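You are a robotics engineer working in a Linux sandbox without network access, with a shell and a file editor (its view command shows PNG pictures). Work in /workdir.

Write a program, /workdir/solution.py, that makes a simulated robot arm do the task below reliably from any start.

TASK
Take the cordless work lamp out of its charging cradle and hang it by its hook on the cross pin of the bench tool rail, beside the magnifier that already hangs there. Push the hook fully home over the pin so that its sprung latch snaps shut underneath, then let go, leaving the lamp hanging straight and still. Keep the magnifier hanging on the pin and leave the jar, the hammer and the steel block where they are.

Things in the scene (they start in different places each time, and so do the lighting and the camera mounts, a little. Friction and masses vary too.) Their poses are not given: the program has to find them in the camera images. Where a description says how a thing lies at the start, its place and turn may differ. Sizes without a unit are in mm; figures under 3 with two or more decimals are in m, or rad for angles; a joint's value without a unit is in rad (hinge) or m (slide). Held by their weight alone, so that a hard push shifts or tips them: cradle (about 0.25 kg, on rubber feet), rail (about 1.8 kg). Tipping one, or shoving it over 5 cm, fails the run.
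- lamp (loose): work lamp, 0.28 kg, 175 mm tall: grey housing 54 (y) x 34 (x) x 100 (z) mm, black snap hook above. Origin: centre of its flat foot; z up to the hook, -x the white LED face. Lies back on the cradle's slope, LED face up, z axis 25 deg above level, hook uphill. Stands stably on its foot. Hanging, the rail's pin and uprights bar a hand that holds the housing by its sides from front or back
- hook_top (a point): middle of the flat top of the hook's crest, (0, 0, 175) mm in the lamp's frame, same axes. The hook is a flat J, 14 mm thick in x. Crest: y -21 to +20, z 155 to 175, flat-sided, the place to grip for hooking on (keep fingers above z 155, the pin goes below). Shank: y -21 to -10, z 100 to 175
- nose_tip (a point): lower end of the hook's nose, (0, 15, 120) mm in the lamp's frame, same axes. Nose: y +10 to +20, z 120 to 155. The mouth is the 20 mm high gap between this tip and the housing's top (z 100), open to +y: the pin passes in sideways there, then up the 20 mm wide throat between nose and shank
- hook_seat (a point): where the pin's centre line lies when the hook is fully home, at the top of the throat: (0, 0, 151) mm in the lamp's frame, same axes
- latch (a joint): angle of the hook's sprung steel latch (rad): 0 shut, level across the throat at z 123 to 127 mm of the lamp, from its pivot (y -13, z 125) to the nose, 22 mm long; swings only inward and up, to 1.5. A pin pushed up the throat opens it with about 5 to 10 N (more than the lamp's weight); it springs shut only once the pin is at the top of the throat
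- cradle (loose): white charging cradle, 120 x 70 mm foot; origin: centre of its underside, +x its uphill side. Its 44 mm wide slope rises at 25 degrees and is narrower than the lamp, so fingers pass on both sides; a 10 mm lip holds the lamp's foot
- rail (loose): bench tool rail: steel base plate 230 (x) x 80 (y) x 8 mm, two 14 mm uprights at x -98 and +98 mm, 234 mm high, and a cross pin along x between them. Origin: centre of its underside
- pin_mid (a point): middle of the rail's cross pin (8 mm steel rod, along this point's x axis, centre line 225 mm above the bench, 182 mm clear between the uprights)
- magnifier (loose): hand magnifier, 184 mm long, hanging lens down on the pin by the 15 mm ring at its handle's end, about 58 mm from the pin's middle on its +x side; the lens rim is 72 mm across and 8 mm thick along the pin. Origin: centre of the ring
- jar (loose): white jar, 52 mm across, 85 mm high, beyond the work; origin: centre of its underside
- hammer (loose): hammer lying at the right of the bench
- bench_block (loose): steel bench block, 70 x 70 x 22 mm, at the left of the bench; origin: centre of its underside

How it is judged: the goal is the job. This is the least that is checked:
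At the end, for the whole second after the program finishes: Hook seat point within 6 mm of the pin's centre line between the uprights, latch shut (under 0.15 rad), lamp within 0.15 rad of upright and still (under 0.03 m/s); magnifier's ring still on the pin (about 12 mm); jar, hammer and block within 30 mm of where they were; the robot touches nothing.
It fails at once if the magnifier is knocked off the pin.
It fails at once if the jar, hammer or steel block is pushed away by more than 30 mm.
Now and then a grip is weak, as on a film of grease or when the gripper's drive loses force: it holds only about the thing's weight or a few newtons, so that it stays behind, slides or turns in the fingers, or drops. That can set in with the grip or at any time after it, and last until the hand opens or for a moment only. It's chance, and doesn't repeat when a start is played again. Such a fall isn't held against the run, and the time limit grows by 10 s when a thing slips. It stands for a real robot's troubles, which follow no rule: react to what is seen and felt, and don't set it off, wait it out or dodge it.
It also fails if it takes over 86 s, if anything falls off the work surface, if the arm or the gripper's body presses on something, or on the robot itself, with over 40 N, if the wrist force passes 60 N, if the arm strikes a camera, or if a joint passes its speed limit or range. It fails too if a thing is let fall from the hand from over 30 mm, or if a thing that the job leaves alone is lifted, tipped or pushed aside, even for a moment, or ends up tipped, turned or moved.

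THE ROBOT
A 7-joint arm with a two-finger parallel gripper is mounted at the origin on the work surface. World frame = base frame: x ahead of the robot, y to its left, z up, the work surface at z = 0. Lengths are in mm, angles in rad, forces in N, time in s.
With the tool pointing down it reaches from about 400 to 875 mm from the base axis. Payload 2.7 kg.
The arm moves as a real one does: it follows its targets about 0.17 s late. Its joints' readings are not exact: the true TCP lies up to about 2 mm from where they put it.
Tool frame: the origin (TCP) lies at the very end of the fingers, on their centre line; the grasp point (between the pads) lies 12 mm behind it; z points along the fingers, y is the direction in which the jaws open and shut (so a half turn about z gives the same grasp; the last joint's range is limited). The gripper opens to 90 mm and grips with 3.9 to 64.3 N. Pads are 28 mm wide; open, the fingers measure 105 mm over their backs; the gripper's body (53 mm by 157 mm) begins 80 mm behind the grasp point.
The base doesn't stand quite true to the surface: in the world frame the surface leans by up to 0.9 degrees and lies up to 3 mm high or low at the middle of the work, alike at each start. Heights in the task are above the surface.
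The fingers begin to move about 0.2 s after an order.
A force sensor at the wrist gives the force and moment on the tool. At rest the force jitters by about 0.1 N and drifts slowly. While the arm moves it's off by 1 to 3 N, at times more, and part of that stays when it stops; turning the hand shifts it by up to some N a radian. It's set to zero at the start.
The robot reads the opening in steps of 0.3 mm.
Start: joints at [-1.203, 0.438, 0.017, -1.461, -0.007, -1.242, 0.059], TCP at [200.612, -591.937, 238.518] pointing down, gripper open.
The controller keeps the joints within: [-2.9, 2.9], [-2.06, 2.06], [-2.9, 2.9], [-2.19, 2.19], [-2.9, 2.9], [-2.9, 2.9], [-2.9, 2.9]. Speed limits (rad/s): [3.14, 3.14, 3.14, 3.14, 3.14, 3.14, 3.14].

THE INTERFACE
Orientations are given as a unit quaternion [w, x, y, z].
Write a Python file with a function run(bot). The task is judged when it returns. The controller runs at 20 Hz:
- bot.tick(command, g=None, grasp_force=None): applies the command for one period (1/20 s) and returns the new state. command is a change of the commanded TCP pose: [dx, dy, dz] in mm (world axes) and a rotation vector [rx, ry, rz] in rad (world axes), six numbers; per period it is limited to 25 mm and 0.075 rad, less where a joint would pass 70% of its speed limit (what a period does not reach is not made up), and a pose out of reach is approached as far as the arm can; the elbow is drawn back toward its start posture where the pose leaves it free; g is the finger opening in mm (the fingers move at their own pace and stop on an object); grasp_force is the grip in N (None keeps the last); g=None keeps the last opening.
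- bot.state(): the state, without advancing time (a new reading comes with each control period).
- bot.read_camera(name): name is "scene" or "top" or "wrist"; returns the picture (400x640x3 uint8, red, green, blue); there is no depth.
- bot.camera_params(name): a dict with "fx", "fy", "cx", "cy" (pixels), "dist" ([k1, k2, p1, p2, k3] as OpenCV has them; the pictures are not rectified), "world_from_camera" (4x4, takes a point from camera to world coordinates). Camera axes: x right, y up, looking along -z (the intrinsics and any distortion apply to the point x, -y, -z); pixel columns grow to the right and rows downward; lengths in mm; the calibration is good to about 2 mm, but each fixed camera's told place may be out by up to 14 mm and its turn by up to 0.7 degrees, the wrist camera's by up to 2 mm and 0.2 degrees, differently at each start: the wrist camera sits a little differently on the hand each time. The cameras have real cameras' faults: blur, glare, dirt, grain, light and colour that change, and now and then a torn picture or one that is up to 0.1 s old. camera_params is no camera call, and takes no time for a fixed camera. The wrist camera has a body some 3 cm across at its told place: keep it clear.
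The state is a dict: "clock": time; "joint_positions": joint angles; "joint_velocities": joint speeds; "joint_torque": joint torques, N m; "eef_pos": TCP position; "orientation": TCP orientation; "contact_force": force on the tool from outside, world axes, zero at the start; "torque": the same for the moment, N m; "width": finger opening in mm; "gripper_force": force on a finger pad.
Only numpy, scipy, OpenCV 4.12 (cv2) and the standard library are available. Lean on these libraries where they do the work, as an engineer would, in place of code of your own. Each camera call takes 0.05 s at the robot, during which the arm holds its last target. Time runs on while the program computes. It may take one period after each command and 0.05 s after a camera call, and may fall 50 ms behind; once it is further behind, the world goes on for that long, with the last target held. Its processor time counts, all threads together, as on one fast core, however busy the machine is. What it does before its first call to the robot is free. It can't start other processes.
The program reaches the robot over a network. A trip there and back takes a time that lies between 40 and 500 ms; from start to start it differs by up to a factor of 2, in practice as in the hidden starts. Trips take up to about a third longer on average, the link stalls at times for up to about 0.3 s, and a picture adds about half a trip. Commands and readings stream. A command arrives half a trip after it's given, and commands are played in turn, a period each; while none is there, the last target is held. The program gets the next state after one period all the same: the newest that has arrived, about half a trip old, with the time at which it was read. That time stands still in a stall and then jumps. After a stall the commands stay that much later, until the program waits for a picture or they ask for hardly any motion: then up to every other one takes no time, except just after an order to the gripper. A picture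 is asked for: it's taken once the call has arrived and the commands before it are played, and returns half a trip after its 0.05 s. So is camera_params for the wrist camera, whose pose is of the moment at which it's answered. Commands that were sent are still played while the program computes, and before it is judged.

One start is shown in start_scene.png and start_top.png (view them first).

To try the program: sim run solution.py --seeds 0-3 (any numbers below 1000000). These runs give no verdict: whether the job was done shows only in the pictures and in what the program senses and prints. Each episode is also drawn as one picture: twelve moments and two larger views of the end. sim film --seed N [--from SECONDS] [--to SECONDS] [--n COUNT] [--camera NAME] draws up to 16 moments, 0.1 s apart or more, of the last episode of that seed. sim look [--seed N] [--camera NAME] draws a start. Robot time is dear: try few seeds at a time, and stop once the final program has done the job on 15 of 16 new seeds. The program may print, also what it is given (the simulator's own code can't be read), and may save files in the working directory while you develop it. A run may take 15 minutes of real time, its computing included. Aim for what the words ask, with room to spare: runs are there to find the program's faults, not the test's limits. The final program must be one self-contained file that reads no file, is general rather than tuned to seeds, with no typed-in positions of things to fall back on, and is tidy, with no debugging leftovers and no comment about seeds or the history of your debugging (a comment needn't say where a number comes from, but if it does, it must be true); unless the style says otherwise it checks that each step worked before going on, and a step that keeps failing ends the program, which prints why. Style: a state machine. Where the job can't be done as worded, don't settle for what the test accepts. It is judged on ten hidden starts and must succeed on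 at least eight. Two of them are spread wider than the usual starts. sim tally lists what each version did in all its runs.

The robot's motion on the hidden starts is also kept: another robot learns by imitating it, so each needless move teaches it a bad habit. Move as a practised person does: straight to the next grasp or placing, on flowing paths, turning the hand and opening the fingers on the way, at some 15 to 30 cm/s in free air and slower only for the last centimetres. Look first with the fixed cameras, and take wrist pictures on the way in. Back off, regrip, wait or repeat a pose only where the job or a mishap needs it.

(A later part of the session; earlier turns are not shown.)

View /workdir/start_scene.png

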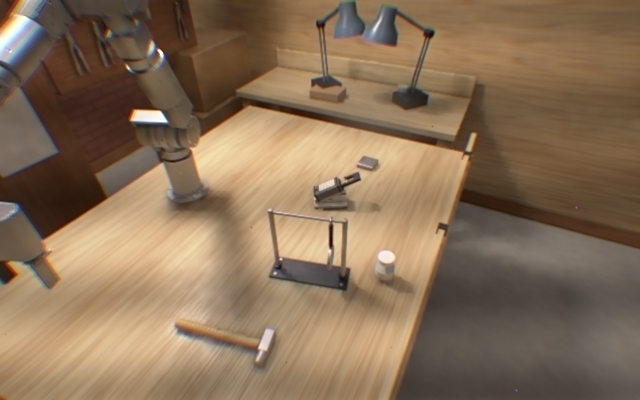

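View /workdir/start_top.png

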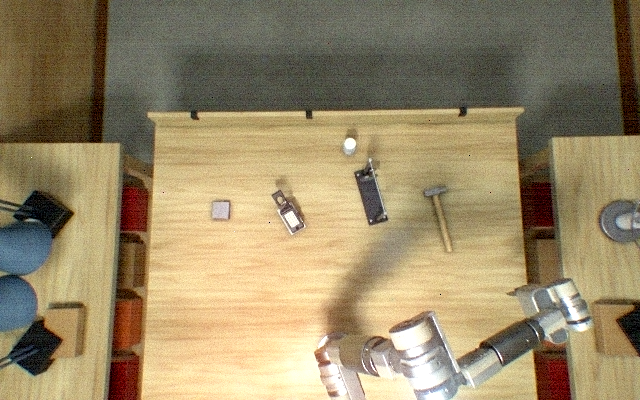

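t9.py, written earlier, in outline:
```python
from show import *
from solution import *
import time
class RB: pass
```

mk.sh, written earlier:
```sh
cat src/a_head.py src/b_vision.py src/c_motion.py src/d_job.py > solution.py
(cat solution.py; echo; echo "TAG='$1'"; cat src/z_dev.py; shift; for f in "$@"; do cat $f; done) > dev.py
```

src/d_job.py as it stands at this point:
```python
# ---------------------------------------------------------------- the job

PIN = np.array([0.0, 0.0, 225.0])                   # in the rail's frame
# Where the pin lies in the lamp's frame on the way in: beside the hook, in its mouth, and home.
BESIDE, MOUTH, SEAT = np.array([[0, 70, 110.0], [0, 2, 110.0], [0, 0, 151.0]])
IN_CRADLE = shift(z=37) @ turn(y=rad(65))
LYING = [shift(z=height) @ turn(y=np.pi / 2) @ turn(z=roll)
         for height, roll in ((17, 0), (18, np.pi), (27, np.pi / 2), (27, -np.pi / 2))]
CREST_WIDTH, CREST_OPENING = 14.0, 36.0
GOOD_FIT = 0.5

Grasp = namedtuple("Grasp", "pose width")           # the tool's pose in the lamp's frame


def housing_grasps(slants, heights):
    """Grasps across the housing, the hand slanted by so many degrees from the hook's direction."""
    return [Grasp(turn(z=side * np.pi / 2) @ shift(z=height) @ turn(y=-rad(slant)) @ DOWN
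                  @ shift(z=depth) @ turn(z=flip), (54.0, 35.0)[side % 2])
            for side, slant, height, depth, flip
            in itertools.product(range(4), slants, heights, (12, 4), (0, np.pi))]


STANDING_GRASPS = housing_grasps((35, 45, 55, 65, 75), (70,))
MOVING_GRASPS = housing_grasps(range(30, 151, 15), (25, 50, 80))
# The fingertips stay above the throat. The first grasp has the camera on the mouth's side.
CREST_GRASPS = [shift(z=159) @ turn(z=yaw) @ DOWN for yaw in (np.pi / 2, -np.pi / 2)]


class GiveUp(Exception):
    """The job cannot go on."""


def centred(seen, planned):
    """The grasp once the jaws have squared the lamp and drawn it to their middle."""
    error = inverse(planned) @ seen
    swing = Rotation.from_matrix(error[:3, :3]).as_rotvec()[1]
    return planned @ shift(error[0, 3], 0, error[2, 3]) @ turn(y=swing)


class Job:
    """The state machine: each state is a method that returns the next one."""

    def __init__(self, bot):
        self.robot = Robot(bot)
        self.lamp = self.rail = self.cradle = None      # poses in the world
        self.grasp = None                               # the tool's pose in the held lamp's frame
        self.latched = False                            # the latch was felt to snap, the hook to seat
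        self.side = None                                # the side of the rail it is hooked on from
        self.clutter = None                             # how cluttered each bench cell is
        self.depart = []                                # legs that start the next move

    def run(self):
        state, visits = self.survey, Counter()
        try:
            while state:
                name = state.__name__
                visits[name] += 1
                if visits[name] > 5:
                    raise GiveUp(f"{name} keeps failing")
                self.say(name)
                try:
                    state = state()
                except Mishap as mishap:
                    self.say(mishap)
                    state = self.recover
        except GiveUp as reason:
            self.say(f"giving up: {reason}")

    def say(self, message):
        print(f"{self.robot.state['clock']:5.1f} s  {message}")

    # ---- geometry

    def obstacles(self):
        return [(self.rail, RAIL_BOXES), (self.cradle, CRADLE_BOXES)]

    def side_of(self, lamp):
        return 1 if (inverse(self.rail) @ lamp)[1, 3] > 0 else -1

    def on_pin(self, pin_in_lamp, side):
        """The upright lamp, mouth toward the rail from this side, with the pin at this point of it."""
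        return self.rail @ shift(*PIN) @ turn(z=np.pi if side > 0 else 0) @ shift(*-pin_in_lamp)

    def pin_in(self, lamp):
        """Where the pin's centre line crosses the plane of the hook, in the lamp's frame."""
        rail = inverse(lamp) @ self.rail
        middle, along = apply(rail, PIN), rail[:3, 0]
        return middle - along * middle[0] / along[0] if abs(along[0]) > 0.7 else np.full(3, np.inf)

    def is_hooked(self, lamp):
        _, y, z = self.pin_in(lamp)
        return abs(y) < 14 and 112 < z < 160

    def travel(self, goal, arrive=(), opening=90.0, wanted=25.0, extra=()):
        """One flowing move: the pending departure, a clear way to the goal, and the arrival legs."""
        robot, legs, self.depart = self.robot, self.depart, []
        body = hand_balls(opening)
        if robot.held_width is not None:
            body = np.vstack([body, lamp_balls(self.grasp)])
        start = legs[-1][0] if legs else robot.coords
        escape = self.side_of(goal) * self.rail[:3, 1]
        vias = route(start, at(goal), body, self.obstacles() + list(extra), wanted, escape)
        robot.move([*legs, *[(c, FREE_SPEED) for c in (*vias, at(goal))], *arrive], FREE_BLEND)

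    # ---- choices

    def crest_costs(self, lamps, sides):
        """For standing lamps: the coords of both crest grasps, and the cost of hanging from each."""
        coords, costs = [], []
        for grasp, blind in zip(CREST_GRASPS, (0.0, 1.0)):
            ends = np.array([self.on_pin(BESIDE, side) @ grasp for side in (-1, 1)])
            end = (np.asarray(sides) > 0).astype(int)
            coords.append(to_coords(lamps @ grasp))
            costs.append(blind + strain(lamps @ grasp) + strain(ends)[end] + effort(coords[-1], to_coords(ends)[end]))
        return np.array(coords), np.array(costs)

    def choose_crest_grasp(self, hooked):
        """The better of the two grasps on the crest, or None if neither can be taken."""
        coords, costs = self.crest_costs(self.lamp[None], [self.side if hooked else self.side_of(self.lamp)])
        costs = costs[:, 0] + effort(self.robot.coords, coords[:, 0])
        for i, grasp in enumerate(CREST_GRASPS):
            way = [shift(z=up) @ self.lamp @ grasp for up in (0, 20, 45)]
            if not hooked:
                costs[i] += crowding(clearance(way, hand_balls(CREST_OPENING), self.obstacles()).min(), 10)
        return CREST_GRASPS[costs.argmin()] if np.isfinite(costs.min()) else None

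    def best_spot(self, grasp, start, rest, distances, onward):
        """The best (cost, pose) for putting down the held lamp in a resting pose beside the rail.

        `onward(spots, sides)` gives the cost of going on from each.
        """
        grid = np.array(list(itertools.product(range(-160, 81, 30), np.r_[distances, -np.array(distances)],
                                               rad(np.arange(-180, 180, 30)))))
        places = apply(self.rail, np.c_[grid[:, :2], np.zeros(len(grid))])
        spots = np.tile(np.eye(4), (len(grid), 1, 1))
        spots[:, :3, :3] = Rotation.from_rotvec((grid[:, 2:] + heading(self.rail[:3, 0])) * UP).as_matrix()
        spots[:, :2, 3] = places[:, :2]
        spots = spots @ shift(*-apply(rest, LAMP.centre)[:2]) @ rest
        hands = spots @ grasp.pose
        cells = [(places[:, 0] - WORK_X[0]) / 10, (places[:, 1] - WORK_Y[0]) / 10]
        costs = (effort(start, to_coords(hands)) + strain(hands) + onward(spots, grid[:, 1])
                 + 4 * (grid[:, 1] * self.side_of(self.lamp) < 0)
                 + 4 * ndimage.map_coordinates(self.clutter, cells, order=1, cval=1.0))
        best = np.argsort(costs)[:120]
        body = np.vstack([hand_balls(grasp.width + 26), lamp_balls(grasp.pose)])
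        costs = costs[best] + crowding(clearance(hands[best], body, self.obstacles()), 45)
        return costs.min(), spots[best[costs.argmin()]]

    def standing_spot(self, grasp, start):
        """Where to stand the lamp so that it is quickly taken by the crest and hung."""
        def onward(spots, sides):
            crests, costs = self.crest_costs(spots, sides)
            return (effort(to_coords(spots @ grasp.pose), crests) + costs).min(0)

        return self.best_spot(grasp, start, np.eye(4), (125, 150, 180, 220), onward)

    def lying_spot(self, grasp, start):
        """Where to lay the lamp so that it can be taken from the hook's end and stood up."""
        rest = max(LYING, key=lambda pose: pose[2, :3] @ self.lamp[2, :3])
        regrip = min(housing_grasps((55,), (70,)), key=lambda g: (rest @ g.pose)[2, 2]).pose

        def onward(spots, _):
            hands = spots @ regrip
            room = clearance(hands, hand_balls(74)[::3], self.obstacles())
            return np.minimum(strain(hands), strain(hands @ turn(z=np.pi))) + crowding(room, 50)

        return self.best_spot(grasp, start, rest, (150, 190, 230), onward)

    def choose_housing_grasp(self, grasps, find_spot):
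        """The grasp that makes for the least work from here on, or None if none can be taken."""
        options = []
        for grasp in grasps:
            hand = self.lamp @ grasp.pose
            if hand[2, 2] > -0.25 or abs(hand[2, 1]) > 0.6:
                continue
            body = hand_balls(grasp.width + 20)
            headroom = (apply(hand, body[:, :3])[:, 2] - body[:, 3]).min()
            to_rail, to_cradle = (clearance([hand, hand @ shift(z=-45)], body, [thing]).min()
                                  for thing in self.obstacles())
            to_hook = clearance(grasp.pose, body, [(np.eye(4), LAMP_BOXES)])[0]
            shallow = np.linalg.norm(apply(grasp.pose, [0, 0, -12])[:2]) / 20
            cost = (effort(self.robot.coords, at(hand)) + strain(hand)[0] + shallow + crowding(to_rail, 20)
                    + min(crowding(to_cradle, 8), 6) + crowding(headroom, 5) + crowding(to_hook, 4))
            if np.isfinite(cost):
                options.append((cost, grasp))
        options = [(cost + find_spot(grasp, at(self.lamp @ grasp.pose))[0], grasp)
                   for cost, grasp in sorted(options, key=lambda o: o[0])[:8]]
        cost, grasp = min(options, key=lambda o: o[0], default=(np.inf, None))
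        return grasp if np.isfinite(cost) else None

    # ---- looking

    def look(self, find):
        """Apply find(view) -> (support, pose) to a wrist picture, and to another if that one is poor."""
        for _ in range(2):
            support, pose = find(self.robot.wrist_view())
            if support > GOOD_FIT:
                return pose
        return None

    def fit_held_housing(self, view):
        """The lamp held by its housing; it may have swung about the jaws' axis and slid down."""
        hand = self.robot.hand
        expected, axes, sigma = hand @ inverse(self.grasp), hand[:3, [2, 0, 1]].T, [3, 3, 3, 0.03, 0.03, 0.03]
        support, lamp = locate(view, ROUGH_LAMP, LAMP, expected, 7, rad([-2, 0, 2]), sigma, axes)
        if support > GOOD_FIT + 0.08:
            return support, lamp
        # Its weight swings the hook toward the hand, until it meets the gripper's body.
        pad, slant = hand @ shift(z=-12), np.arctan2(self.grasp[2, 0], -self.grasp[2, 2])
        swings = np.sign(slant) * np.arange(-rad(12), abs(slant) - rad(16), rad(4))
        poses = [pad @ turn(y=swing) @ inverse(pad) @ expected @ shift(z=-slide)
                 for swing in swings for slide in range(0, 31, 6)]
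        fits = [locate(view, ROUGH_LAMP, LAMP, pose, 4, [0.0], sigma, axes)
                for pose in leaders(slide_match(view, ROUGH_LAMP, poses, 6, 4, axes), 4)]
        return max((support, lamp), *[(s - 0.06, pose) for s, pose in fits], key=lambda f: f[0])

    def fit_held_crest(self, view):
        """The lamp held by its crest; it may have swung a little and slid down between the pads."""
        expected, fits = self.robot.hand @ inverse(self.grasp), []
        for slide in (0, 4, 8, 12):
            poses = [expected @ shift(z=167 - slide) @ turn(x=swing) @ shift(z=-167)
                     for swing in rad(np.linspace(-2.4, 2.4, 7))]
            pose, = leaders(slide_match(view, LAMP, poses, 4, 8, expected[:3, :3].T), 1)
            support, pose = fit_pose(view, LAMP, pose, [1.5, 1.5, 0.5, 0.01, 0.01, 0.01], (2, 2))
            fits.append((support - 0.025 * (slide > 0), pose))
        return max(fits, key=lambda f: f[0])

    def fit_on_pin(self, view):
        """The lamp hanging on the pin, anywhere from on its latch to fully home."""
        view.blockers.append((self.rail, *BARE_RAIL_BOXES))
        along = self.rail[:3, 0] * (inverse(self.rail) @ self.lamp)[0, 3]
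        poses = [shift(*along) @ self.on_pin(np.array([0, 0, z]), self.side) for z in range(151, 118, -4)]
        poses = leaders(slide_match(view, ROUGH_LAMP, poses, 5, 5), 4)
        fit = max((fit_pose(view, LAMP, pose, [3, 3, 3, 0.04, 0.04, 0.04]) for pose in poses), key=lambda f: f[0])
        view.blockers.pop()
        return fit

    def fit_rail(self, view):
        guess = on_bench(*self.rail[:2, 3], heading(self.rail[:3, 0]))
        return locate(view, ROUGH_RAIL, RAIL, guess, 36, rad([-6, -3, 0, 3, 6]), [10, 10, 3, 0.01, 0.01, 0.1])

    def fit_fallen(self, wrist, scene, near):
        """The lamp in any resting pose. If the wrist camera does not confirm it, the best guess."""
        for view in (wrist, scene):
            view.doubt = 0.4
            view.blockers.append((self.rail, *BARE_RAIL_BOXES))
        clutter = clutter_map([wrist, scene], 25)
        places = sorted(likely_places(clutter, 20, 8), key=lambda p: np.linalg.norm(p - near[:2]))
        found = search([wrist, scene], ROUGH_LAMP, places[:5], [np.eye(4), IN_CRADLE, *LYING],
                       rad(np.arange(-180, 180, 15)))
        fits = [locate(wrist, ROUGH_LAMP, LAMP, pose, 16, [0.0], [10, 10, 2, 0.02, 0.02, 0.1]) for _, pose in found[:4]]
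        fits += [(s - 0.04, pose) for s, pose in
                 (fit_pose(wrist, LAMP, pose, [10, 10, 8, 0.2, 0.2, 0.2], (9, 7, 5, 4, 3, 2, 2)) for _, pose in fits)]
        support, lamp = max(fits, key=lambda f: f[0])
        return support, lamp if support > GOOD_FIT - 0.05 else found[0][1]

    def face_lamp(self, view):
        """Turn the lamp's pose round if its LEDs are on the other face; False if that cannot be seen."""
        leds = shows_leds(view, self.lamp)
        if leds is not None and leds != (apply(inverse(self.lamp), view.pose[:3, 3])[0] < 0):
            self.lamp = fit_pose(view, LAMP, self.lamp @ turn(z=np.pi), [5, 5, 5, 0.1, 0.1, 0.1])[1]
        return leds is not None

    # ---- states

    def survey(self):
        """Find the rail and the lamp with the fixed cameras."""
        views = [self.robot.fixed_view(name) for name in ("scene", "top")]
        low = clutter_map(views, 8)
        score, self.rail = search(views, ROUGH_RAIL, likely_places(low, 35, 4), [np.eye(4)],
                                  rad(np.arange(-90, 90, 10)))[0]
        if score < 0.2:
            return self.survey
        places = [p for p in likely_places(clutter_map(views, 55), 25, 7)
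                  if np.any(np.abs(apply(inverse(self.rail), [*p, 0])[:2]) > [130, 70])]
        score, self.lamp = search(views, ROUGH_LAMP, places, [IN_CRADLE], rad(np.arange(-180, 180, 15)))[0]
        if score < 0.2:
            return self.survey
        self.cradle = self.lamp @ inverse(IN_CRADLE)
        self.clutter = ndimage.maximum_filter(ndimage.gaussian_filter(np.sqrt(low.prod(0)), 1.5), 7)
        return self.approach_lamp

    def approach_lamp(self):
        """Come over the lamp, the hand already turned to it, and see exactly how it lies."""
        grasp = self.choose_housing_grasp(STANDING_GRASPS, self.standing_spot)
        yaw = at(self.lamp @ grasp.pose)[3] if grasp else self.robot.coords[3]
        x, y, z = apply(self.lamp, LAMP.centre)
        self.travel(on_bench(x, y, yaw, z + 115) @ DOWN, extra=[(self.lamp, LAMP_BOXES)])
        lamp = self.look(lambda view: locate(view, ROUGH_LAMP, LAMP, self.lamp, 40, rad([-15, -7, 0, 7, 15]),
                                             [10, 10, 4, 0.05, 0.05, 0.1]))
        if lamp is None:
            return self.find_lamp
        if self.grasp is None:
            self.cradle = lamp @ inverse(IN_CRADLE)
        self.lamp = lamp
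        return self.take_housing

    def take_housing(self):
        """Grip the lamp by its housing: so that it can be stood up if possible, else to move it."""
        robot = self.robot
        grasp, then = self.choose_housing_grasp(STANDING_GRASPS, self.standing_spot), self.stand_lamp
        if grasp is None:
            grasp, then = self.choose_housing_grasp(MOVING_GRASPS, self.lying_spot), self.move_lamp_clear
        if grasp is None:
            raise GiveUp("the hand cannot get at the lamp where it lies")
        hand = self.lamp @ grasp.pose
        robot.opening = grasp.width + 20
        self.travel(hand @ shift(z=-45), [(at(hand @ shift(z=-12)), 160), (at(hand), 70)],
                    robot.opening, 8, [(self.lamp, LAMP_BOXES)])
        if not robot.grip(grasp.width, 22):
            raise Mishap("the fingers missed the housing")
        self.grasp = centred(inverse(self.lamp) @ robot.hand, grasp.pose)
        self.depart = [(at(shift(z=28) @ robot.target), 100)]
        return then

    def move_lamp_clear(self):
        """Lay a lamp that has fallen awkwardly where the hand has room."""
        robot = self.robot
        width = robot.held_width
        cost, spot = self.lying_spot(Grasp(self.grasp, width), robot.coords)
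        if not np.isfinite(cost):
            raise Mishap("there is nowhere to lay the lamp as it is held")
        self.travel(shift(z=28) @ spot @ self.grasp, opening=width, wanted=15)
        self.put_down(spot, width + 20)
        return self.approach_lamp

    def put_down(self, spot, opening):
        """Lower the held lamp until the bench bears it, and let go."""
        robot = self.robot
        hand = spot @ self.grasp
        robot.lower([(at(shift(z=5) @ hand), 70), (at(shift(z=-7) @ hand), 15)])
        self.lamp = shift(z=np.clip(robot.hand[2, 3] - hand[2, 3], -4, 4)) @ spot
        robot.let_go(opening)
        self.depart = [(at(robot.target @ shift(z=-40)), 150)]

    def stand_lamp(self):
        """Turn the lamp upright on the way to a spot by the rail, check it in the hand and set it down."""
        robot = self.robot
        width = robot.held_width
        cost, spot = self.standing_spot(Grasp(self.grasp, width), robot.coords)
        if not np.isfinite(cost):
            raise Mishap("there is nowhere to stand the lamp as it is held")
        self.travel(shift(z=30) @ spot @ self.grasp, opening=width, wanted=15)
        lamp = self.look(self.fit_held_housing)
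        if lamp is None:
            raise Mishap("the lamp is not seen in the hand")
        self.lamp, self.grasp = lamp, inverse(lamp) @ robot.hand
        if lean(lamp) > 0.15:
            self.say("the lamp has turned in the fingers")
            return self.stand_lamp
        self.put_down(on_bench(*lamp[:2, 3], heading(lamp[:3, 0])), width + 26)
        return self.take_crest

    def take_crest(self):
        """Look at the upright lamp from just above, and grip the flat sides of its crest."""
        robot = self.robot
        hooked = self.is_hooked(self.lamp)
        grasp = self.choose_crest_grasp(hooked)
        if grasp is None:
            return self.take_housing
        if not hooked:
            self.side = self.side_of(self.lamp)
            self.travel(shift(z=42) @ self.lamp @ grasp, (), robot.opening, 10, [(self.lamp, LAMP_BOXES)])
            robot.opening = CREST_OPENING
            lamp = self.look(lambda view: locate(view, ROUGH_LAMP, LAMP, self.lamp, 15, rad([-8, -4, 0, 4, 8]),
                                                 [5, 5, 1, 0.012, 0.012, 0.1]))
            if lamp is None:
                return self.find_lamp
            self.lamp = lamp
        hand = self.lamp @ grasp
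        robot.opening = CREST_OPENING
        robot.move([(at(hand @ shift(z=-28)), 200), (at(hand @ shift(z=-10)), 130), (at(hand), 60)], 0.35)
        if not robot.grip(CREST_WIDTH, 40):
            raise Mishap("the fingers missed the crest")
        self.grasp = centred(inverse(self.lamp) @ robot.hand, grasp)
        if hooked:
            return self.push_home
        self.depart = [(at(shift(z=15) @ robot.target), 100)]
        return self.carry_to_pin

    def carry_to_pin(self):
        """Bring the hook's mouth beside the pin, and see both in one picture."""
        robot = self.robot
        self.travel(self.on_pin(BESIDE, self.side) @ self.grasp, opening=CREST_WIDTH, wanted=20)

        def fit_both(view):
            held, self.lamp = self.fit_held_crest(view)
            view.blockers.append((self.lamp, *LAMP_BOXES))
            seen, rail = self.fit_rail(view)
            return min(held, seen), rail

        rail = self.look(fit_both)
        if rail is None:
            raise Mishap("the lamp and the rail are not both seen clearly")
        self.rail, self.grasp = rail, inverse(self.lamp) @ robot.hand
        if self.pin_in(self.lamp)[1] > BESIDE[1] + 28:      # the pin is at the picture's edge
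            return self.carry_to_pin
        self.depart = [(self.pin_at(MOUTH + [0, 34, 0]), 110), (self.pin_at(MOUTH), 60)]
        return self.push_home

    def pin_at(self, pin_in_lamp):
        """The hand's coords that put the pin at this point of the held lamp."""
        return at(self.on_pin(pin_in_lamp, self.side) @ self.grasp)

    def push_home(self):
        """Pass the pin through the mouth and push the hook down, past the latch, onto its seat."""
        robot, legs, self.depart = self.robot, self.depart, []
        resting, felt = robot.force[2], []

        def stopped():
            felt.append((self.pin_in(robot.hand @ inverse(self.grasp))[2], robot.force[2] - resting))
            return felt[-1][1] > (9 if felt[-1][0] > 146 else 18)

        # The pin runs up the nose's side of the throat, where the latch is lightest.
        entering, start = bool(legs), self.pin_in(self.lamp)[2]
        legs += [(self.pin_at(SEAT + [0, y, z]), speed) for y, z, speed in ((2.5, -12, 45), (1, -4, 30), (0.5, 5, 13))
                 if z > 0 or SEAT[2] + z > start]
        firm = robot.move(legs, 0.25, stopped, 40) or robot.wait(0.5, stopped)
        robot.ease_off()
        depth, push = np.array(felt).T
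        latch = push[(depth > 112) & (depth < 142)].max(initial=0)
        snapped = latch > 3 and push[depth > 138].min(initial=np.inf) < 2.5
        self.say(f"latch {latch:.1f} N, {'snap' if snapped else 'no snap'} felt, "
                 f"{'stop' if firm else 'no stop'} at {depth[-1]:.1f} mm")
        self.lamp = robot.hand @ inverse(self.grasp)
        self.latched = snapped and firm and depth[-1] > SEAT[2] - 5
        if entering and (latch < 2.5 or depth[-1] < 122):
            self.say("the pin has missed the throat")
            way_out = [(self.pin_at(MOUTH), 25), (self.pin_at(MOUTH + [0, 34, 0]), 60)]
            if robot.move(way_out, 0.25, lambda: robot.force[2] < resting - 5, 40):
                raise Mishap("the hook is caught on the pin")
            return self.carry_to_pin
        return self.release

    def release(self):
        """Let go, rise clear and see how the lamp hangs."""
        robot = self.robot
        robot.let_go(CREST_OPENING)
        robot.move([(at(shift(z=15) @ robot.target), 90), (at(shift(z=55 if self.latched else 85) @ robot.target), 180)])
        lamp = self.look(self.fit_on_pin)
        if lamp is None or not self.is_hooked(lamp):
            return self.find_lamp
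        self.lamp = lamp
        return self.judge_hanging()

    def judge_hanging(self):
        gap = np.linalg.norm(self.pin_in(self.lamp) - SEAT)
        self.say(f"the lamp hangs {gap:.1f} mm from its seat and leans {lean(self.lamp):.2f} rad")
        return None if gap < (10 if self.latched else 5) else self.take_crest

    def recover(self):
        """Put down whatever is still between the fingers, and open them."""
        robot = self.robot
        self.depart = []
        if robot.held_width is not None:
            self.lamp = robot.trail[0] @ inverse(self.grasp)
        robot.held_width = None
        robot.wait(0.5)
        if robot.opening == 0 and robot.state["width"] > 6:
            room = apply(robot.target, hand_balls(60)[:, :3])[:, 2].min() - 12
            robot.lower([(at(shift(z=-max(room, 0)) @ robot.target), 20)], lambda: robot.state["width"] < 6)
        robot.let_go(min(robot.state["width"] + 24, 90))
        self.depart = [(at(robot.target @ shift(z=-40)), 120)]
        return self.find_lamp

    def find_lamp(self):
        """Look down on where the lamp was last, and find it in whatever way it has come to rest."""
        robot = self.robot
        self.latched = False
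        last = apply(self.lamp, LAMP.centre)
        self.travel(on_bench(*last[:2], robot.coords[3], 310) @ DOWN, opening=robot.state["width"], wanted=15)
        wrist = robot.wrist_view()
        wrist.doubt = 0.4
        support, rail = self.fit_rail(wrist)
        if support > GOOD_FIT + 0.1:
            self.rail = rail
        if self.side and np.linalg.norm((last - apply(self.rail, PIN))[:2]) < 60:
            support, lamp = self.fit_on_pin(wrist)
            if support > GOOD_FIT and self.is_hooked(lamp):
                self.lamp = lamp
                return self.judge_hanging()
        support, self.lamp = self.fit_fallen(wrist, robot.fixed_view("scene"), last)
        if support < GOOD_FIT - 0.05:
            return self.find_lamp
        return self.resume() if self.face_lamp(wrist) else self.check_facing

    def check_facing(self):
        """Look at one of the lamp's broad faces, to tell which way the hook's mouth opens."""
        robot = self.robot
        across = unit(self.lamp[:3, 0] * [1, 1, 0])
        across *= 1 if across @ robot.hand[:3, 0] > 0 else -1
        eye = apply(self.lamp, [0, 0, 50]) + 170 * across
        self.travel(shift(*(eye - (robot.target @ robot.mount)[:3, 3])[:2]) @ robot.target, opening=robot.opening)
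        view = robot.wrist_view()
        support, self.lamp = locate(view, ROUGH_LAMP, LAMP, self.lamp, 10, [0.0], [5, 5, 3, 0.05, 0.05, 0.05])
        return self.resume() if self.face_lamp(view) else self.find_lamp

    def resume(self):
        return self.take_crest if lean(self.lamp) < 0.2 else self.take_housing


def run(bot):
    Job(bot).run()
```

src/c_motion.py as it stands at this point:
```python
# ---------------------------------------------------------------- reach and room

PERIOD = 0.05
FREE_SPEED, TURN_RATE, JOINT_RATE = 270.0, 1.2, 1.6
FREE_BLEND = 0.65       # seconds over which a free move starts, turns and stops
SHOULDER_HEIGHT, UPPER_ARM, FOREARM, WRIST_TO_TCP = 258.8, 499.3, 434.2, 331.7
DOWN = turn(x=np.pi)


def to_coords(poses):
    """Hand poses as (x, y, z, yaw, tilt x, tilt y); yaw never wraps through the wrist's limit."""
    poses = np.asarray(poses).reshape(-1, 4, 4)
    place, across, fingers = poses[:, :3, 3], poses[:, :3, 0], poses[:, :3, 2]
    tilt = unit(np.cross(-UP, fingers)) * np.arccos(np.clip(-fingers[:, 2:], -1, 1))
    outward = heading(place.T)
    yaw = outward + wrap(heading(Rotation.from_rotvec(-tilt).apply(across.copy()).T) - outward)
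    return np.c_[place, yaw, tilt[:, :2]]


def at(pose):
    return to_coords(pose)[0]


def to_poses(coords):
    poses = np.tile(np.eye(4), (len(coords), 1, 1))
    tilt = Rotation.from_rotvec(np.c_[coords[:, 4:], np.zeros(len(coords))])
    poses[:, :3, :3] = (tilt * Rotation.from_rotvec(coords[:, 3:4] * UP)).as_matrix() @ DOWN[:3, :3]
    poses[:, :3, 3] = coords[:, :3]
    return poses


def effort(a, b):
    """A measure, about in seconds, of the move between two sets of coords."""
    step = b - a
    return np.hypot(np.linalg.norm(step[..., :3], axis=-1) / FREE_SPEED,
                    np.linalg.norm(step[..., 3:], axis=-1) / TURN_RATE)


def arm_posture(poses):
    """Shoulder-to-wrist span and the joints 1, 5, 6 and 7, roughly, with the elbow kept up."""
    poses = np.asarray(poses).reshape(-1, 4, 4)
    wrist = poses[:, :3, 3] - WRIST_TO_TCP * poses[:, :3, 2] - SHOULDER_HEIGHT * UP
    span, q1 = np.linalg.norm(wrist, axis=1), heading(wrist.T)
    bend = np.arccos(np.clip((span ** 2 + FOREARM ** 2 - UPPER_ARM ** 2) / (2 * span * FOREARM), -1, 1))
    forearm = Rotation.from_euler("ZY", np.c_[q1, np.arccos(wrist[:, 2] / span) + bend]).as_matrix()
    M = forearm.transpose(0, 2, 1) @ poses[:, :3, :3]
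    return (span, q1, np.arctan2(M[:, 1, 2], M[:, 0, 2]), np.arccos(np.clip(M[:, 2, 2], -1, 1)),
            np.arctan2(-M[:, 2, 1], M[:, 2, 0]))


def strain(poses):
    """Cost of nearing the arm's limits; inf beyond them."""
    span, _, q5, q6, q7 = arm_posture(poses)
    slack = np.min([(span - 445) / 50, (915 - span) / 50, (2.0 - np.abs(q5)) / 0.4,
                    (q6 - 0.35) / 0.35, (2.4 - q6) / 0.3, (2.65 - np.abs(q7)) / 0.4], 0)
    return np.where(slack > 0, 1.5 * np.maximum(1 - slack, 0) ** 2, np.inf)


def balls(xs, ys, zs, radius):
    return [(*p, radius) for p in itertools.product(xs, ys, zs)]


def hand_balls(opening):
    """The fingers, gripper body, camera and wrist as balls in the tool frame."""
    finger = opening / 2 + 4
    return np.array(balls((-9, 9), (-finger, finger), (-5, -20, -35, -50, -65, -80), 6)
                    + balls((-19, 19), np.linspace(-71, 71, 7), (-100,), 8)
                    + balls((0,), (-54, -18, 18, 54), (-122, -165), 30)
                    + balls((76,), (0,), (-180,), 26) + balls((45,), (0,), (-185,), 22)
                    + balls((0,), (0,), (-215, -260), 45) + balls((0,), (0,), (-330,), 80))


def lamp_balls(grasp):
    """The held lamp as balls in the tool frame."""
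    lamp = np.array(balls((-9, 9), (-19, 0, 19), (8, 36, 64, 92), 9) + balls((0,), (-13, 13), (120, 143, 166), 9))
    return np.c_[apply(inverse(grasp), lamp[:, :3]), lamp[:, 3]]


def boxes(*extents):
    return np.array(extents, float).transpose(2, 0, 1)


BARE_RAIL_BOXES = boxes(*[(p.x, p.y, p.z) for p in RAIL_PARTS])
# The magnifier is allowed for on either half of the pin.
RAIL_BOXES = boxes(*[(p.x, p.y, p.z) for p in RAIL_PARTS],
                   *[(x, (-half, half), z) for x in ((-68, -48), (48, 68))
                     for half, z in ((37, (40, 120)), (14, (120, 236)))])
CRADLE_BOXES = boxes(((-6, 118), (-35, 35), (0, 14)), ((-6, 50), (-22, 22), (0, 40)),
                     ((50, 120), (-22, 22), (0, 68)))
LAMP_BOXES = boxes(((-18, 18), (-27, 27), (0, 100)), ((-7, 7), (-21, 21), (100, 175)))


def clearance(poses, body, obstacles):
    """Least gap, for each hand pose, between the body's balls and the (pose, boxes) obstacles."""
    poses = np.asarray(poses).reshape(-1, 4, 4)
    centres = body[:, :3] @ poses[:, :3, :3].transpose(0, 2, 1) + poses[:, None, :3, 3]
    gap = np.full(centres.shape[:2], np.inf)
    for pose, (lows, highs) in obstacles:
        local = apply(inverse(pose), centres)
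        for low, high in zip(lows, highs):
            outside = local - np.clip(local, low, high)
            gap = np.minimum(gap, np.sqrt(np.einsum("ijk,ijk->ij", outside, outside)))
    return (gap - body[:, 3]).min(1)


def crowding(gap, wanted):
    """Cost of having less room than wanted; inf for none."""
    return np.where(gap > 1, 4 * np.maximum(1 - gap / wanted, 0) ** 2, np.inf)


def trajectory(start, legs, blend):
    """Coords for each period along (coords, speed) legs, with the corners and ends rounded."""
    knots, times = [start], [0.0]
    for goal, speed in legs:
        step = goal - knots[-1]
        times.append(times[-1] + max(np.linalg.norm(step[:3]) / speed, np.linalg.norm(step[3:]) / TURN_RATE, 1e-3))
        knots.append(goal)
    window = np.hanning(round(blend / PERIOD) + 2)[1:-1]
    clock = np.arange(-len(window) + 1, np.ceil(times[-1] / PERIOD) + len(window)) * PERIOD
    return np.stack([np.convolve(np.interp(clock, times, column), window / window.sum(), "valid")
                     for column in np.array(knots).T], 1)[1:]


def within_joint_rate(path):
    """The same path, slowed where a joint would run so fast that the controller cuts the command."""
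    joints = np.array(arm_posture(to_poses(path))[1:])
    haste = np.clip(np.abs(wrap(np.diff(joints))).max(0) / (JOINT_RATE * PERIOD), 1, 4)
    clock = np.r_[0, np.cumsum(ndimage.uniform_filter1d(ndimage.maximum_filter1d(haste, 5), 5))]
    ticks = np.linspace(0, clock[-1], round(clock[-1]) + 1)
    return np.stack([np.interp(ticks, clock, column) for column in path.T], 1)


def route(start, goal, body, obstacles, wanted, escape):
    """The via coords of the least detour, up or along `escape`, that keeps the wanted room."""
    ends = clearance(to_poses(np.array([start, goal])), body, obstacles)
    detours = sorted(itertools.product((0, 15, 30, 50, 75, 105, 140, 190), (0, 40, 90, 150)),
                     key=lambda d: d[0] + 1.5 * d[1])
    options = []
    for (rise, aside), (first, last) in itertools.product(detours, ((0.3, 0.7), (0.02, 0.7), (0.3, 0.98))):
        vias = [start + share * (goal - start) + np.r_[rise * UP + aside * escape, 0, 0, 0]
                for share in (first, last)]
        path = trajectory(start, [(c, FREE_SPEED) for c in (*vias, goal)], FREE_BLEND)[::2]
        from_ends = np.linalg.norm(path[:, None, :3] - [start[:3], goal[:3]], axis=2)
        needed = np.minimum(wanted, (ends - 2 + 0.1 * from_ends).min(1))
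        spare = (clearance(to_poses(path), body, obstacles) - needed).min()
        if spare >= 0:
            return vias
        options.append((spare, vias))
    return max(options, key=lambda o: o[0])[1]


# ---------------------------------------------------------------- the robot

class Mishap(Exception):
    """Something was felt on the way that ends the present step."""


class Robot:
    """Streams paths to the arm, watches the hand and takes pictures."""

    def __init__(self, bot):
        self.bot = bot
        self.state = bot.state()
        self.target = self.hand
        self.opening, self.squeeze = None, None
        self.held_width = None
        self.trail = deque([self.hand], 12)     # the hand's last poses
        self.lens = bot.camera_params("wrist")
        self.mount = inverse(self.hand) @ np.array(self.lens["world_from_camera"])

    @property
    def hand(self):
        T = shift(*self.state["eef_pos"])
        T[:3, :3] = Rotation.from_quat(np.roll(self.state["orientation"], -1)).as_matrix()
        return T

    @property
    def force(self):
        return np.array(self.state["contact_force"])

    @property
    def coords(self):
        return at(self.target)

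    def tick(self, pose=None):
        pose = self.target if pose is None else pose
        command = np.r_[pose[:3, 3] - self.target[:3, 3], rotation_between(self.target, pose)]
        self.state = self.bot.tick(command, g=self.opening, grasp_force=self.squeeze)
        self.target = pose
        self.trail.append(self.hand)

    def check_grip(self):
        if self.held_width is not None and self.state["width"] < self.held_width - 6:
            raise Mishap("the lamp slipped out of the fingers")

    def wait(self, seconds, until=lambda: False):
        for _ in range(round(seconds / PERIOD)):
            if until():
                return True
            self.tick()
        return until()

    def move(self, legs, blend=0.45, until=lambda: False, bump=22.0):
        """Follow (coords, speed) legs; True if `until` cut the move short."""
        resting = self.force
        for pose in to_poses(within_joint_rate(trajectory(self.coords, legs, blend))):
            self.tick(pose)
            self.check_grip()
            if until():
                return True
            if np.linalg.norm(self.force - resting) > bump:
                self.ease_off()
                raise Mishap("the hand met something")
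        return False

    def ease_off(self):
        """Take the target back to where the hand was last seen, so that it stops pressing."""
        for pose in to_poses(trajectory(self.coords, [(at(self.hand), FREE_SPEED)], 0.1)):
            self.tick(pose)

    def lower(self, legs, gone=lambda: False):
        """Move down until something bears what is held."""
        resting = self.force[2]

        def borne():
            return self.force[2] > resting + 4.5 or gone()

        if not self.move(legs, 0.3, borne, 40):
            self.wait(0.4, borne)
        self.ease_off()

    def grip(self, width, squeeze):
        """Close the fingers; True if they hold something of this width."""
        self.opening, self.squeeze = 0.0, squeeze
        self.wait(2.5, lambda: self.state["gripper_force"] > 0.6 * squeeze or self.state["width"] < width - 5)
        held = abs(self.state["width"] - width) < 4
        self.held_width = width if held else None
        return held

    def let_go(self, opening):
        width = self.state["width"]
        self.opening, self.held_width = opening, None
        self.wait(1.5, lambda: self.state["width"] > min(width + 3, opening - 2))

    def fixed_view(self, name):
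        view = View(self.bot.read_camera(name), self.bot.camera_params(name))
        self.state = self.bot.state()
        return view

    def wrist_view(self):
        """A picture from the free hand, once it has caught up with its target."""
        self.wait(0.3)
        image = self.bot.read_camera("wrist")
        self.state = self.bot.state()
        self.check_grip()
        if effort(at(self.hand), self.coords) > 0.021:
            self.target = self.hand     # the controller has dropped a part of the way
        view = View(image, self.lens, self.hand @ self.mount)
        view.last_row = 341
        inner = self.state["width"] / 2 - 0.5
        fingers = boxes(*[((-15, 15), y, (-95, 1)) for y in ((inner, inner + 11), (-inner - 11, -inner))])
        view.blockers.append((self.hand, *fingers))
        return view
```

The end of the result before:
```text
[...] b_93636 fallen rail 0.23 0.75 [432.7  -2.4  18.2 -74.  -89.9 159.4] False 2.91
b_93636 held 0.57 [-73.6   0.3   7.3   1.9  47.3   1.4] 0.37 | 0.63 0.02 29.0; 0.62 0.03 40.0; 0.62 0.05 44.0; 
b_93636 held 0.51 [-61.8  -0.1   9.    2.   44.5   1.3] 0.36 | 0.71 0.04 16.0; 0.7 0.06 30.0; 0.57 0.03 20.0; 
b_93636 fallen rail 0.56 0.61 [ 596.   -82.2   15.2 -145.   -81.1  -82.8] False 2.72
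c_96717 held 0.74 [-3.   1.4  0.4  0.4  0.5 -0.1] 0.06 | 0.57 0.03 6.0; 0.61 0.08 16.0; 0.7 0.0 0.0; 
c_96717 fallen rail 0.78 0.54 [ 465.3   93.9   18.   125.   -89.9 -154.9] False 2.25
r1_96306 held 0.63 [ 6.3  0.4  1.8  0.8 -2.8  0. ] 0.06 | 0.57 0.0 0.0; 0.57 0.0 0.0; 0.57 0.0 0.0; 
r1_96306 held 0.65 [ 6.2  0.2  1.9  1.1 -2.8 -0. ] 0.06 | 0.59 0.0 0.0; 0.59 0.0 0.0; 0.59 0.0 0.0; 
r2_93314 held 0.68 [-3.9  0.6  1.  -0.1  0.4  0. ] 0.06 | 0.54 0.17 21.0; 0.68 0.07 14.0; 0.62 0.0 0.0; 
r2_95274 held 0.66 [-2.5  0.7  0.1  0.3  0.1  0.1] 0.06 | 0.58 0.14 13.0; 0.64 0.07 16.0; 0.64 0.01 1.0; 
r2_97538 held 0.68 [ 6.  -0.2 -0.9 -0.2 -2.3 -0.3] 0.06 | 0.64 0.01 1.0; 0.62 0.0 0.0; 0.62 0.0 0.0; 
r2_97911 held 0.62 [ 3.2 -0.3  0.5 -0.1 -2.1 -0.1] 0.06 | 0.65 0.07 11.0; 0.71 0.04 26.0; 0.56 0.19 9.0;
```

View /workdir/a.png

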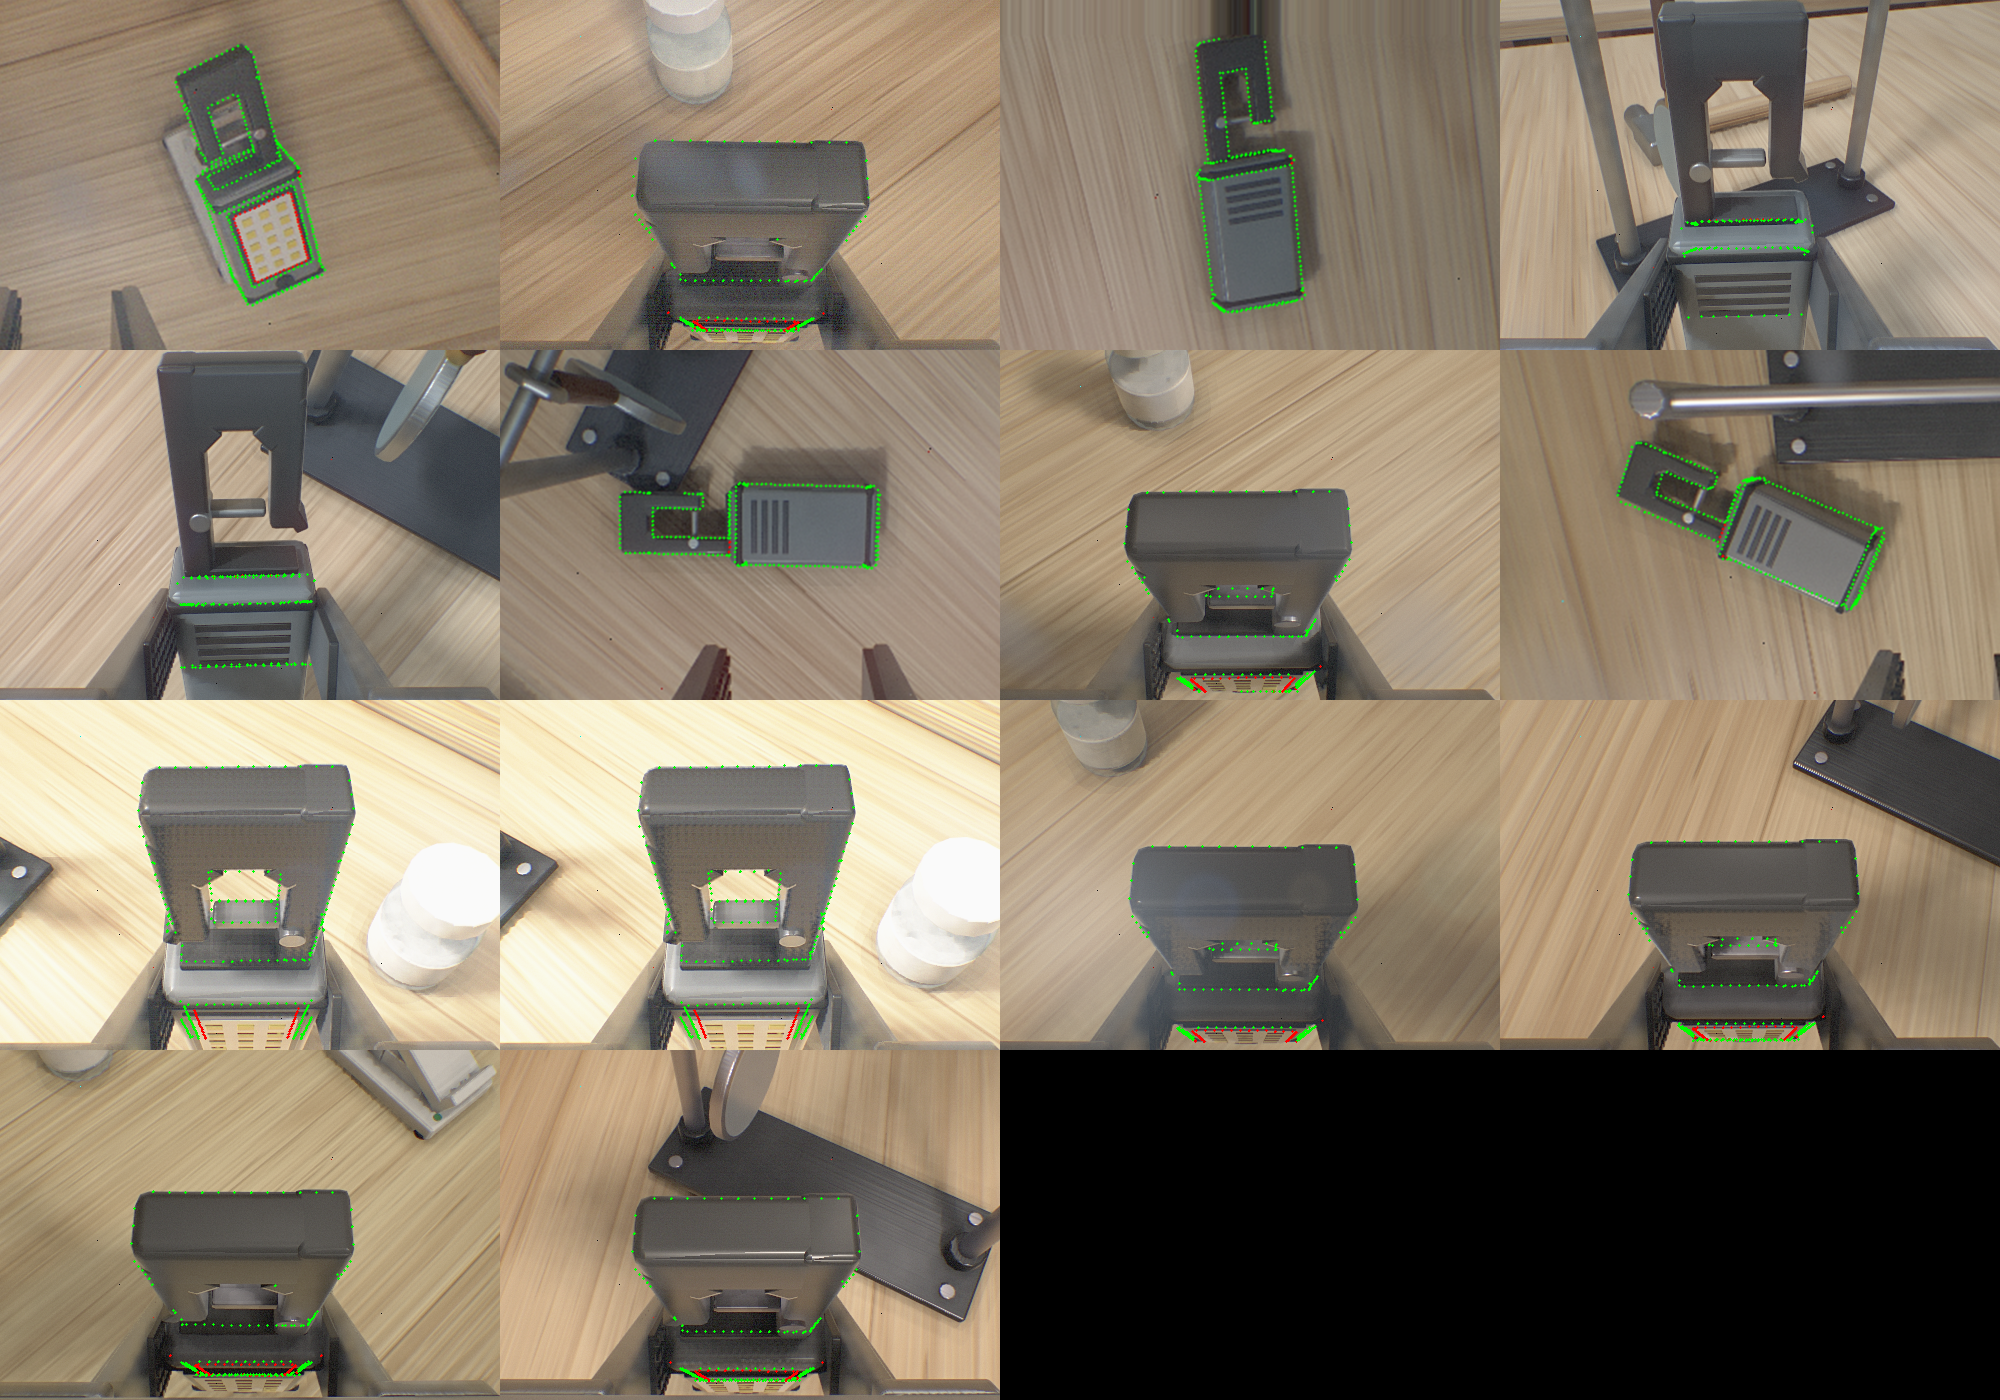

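```bash
cd /workdir; python3 - <<'E'
s=open('src/d_job.py').read()
a=s.index('    def fit_held_housing');b=s.index('    def fit_held_crest')
s=s[:a]+s[b:]
a=s.index('    def move_lamp_clear');b=s.index('    def take_crest')
s=s[:a]+'''    def stand_lamp(self):
        """Turn the lamp upright on the way to a spot by the rail, and stand it there."""
        self.put_down(self.standing_spot)
        return self.take_crest

    def move_lamp_clear(self):
        """Lay a lamp that has fallen awkwardly where the hand has room."""
        self.put_down(self.lying_spot)
        return self.approach_lamp

    def put_down(self, find_spot):
        """Carry the lamp to its spot, lower it until the bench bears it, and let go."""
        robot = self.robot
        width = robot.held_width
        cost, spot = find_spot(Grasp(self.grasp, width), robot.coords)
        if not np.isfinite(cost):
            raise Mishap("there is nowhere to put the lamp as it is held")
        hand = spot @ self.grasp
        legs = self.way_to(shift(z=28) @ hand, width, 15)
        robot.lower([*legs, (at(shift(z=5) @ hand), 80), (at(shift(z=-7) @ hand), 15)], hand[2, 3] + 10, FREE_BLEND)
        self.lamp = shift(z=np.clip(robot.hand[2, 3] - hand[2, 3], -5, 5) / 2) @ spot
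        robot.let_go(width + 26)
        self.depart = [(at(robot.target @ shift(z=-40)), 150)]

'''+s[b:]
a=s.index('    def travel');b=s.index('    # ---- choices')
s=s[:a]+'''    def way_to(self, goal, opening, room, lamp_in_way=False):
        """Legs for the pending departure and then a way to the goal that keeps this much room."""
        robot, legs, self.depart = self.robot, self.depart, []
        body, obstacles = hand_balls(opening), self.obstacles()
        if robot.held_width is not None:
            body = np.vstack([body, lamp_balls(self.grasp)])
        if lamp_in_way:
            obstacles.append((self.lamp, LAMP_BOXES))
        start = legs[-1][0] if legs else robot.coords
        vias = route(start, at(goal), body, obstacles, room, self.side_of(goal) * self.rail[:3, 1])
        return legs + [(coords, FREE_SPEED) for coords in (*vias, at(goal))]

'''+s[b:]
s=s.replace("self.travel(on_bench(x, y, yaw, z + 115) @ DOWN, extra=[(self.lamp, LAMP_BOXES)])","self.robot.move(self.way_to(on_bench(x, y, yaw, z + 115) @ DOWN, 90, 30, lamp_in_way=True))")
s=s.replace("""        self.travel(hand @ shift(z=-45), [(at(hand @ shift(z=-12)), 160), (at(hand), 70)],
                    robot.opening, 8, [(self.lamp, LAMP_BOXES)])""","""        legs = self.way_to(hand @ shift(z=-45), robot.opening, 8, lamp_in_way=True)
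        robot.move([*legs, (at(hand @ shift(z=-10)), 170), (at(hand), 90)])""")
s=s.replace("self.travel(shift(z=42) @ self.lamp @ grasp, (), robot.opening, 10, [(self.lamp, LAMP_BOXES)])","robot.move(self.way_to(shift(z=42) @ self.lamp @ grasp, robot.opening, 10, lamp_in_way=True))")
s=s.replace("self.lamp, 15, rad([-8, -4, 0, 4, 8])","self.lamp, 20, rad([-8, -4, 0, 4, 8])")
s=s.replace("self.travel(self.on_pin(BESIDE, self.side) @ self.grasp, opening=CREST_WIDTH, wanted=20)","robot.move(self.way_to(self.on_pin(BESIDE, self.side) @ self.grasp, CREST_WIDTH, 20))")
s=s.replace("""self.travel(on_bench(*last[:2], robot.coords[3], 310) @ DOWN, opening=robot.state["width"], wanted=15)""","""robot.move(self.way_to(on_bench(*last[:2], robot.coords[3], 310) @ DOWN, robot.opening or 90, 15))""")
s=s.replace("self.travel(shift(*(eye - (robot.target @ robot.mount)[:3, 3])[:2]) @ robot.target, opening=robot.opening)","robot.move([(at(shift(*(eye - (robot.target @ robot.mount)[:3, 3])[:2]) @ robot.target), FREE_SPEED)])")
s=s.replace("""(at(shift(z=55 if self.latched else 85) @ robot.target), 180)])""","""(at(shift(z=55 if self.latched else 85) @ robot.target), 180)], 0.45)""")
s=s.replace("""robot.lower([(at(shift(z=-max(room, 0)) @ robot.target), 20)], lambda: robot.state["width"] < 6)""","""robot.lower([(at(shift(z=-max(room, 0)) @ robot.target), 20)], np.inf, 0.3)""")
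assert 'travel' not in s
open('src/d_job.py','w').write(s)
s=open('src/c_motion.py').read()
a=s.index('    def lower');b=s.index('    def grip')
s=s[:a]+'''    def lower(self, legs, below, blend):
        """Move until, with the hand below this height, something bears what it holds."""
        recent = deque([self.force[2]], 6)

        def borne():
            recent.append(self.force[2])
            if self.hand[2, 3] > below:
                return False
            self.squeeze = LIGHT_GRIP       # lets the lamp settle flat, and limits the push
            return recent[-1] - min(recent) > 4.5 or self.state["width"] < 6

        if not self.move(legs, blend, borne, 30):
            self.wait(0.4, borne)
        self.ease_off()

'''+s[b:]
s=s.replace("legs, blend=0.45, until","legs, blend=FREE_BLEND, until")
s=s.replace("SHOULDER_HEIGHT, UPPER","LIGHT_GRIP = 12.0\nSHOULDER_HEIGHT, UPPER",1)
open('src/c_motion.py','w').write(s)
E
sh mk.sh x; cat > t10.py <<'E'
from t9 import *
from multiprocessing import Pool
def f(k):
    r=np.random.default_rng(k);j=Job.__new__(Job);j.robot=RB();sd=r.choice([-1,1])
    j.rail=on_bench(r.uniform(430,580),sd*r.uniform(90,320),r.uniform(-.35,.35));j.cradle=on_bench(r.uniform(380,520),-sd*r.uniform(130,280),r.uniform(-.5,.5))
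    j.clutter=np.zeros((len(WORK_X),len(WORK_Y)));j.side=-sd
    while 1:
        ri=r.choice(5,p=[.3,.3,.05,.05,.3]);rest=(LYING+[np.eye(4)])[ri];y=r.uniform(0,170)
        j.lamp=j.rail@on_bench(r.uniform(-110,110),-sd*y,r.uniform(-3.2,3.2),8*(y<50))@shift(*-apply(rest,LAMP.centre)[:2])@rest
        if clearance(j.lamp,lamp_balls(np.eye(4)),[(j.rail,(RAIL_BOXES[0][1:],RAIL_BOXES[1][1:])),(j.cradle,CRADLE_BOXES)])[0]>0:break
    j.robot.coords=at(on_bench(*j.lamp[:2,3],0,310)@DOWN);t=time.process_time()
    if ri==4 and j.choose_crest_grasp(False) is not None: o=0
    elif j.choose_housing_grasp(STANDING_GRASPS,j.standing_spot): o=1
    elif j.choose_housing_grasp(MOVING_GRASPS,j.lying_spot): o=2
    else: o=3
    return ri==4,y,o,time.process_time()-t
A=np.array(Pool(4).map(f,range(400)))
for st in(0,1):
  for lo,hi in((0,40),(40,70),(70,100),(100,170)):
    m=(A[:,0]==st)&(A[:,1]>lo)&(A[:,1]<=hi);print('standing' if st else 'lying',lo,hi,np.bincount(A[m,2].astype(int),minlength=4))
print(A[:,3].max())
E
OMP_NUM_THREADS=1 python3 t10.py
```

```text
lying 0 40 [0 0 5 2]
lying 40 70 [ 0  3 22 19]
lying 70 100 [ 0 17 27  7]
lying 100 170 [  0 114  43   3]
standing 0 40 [ 1  2  0 11]
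standing 40 70 [24  1  0  0]
standing 70 100 [35  0  0  0]
standing 100 170 [62  2  0  0]
0.217060912
```

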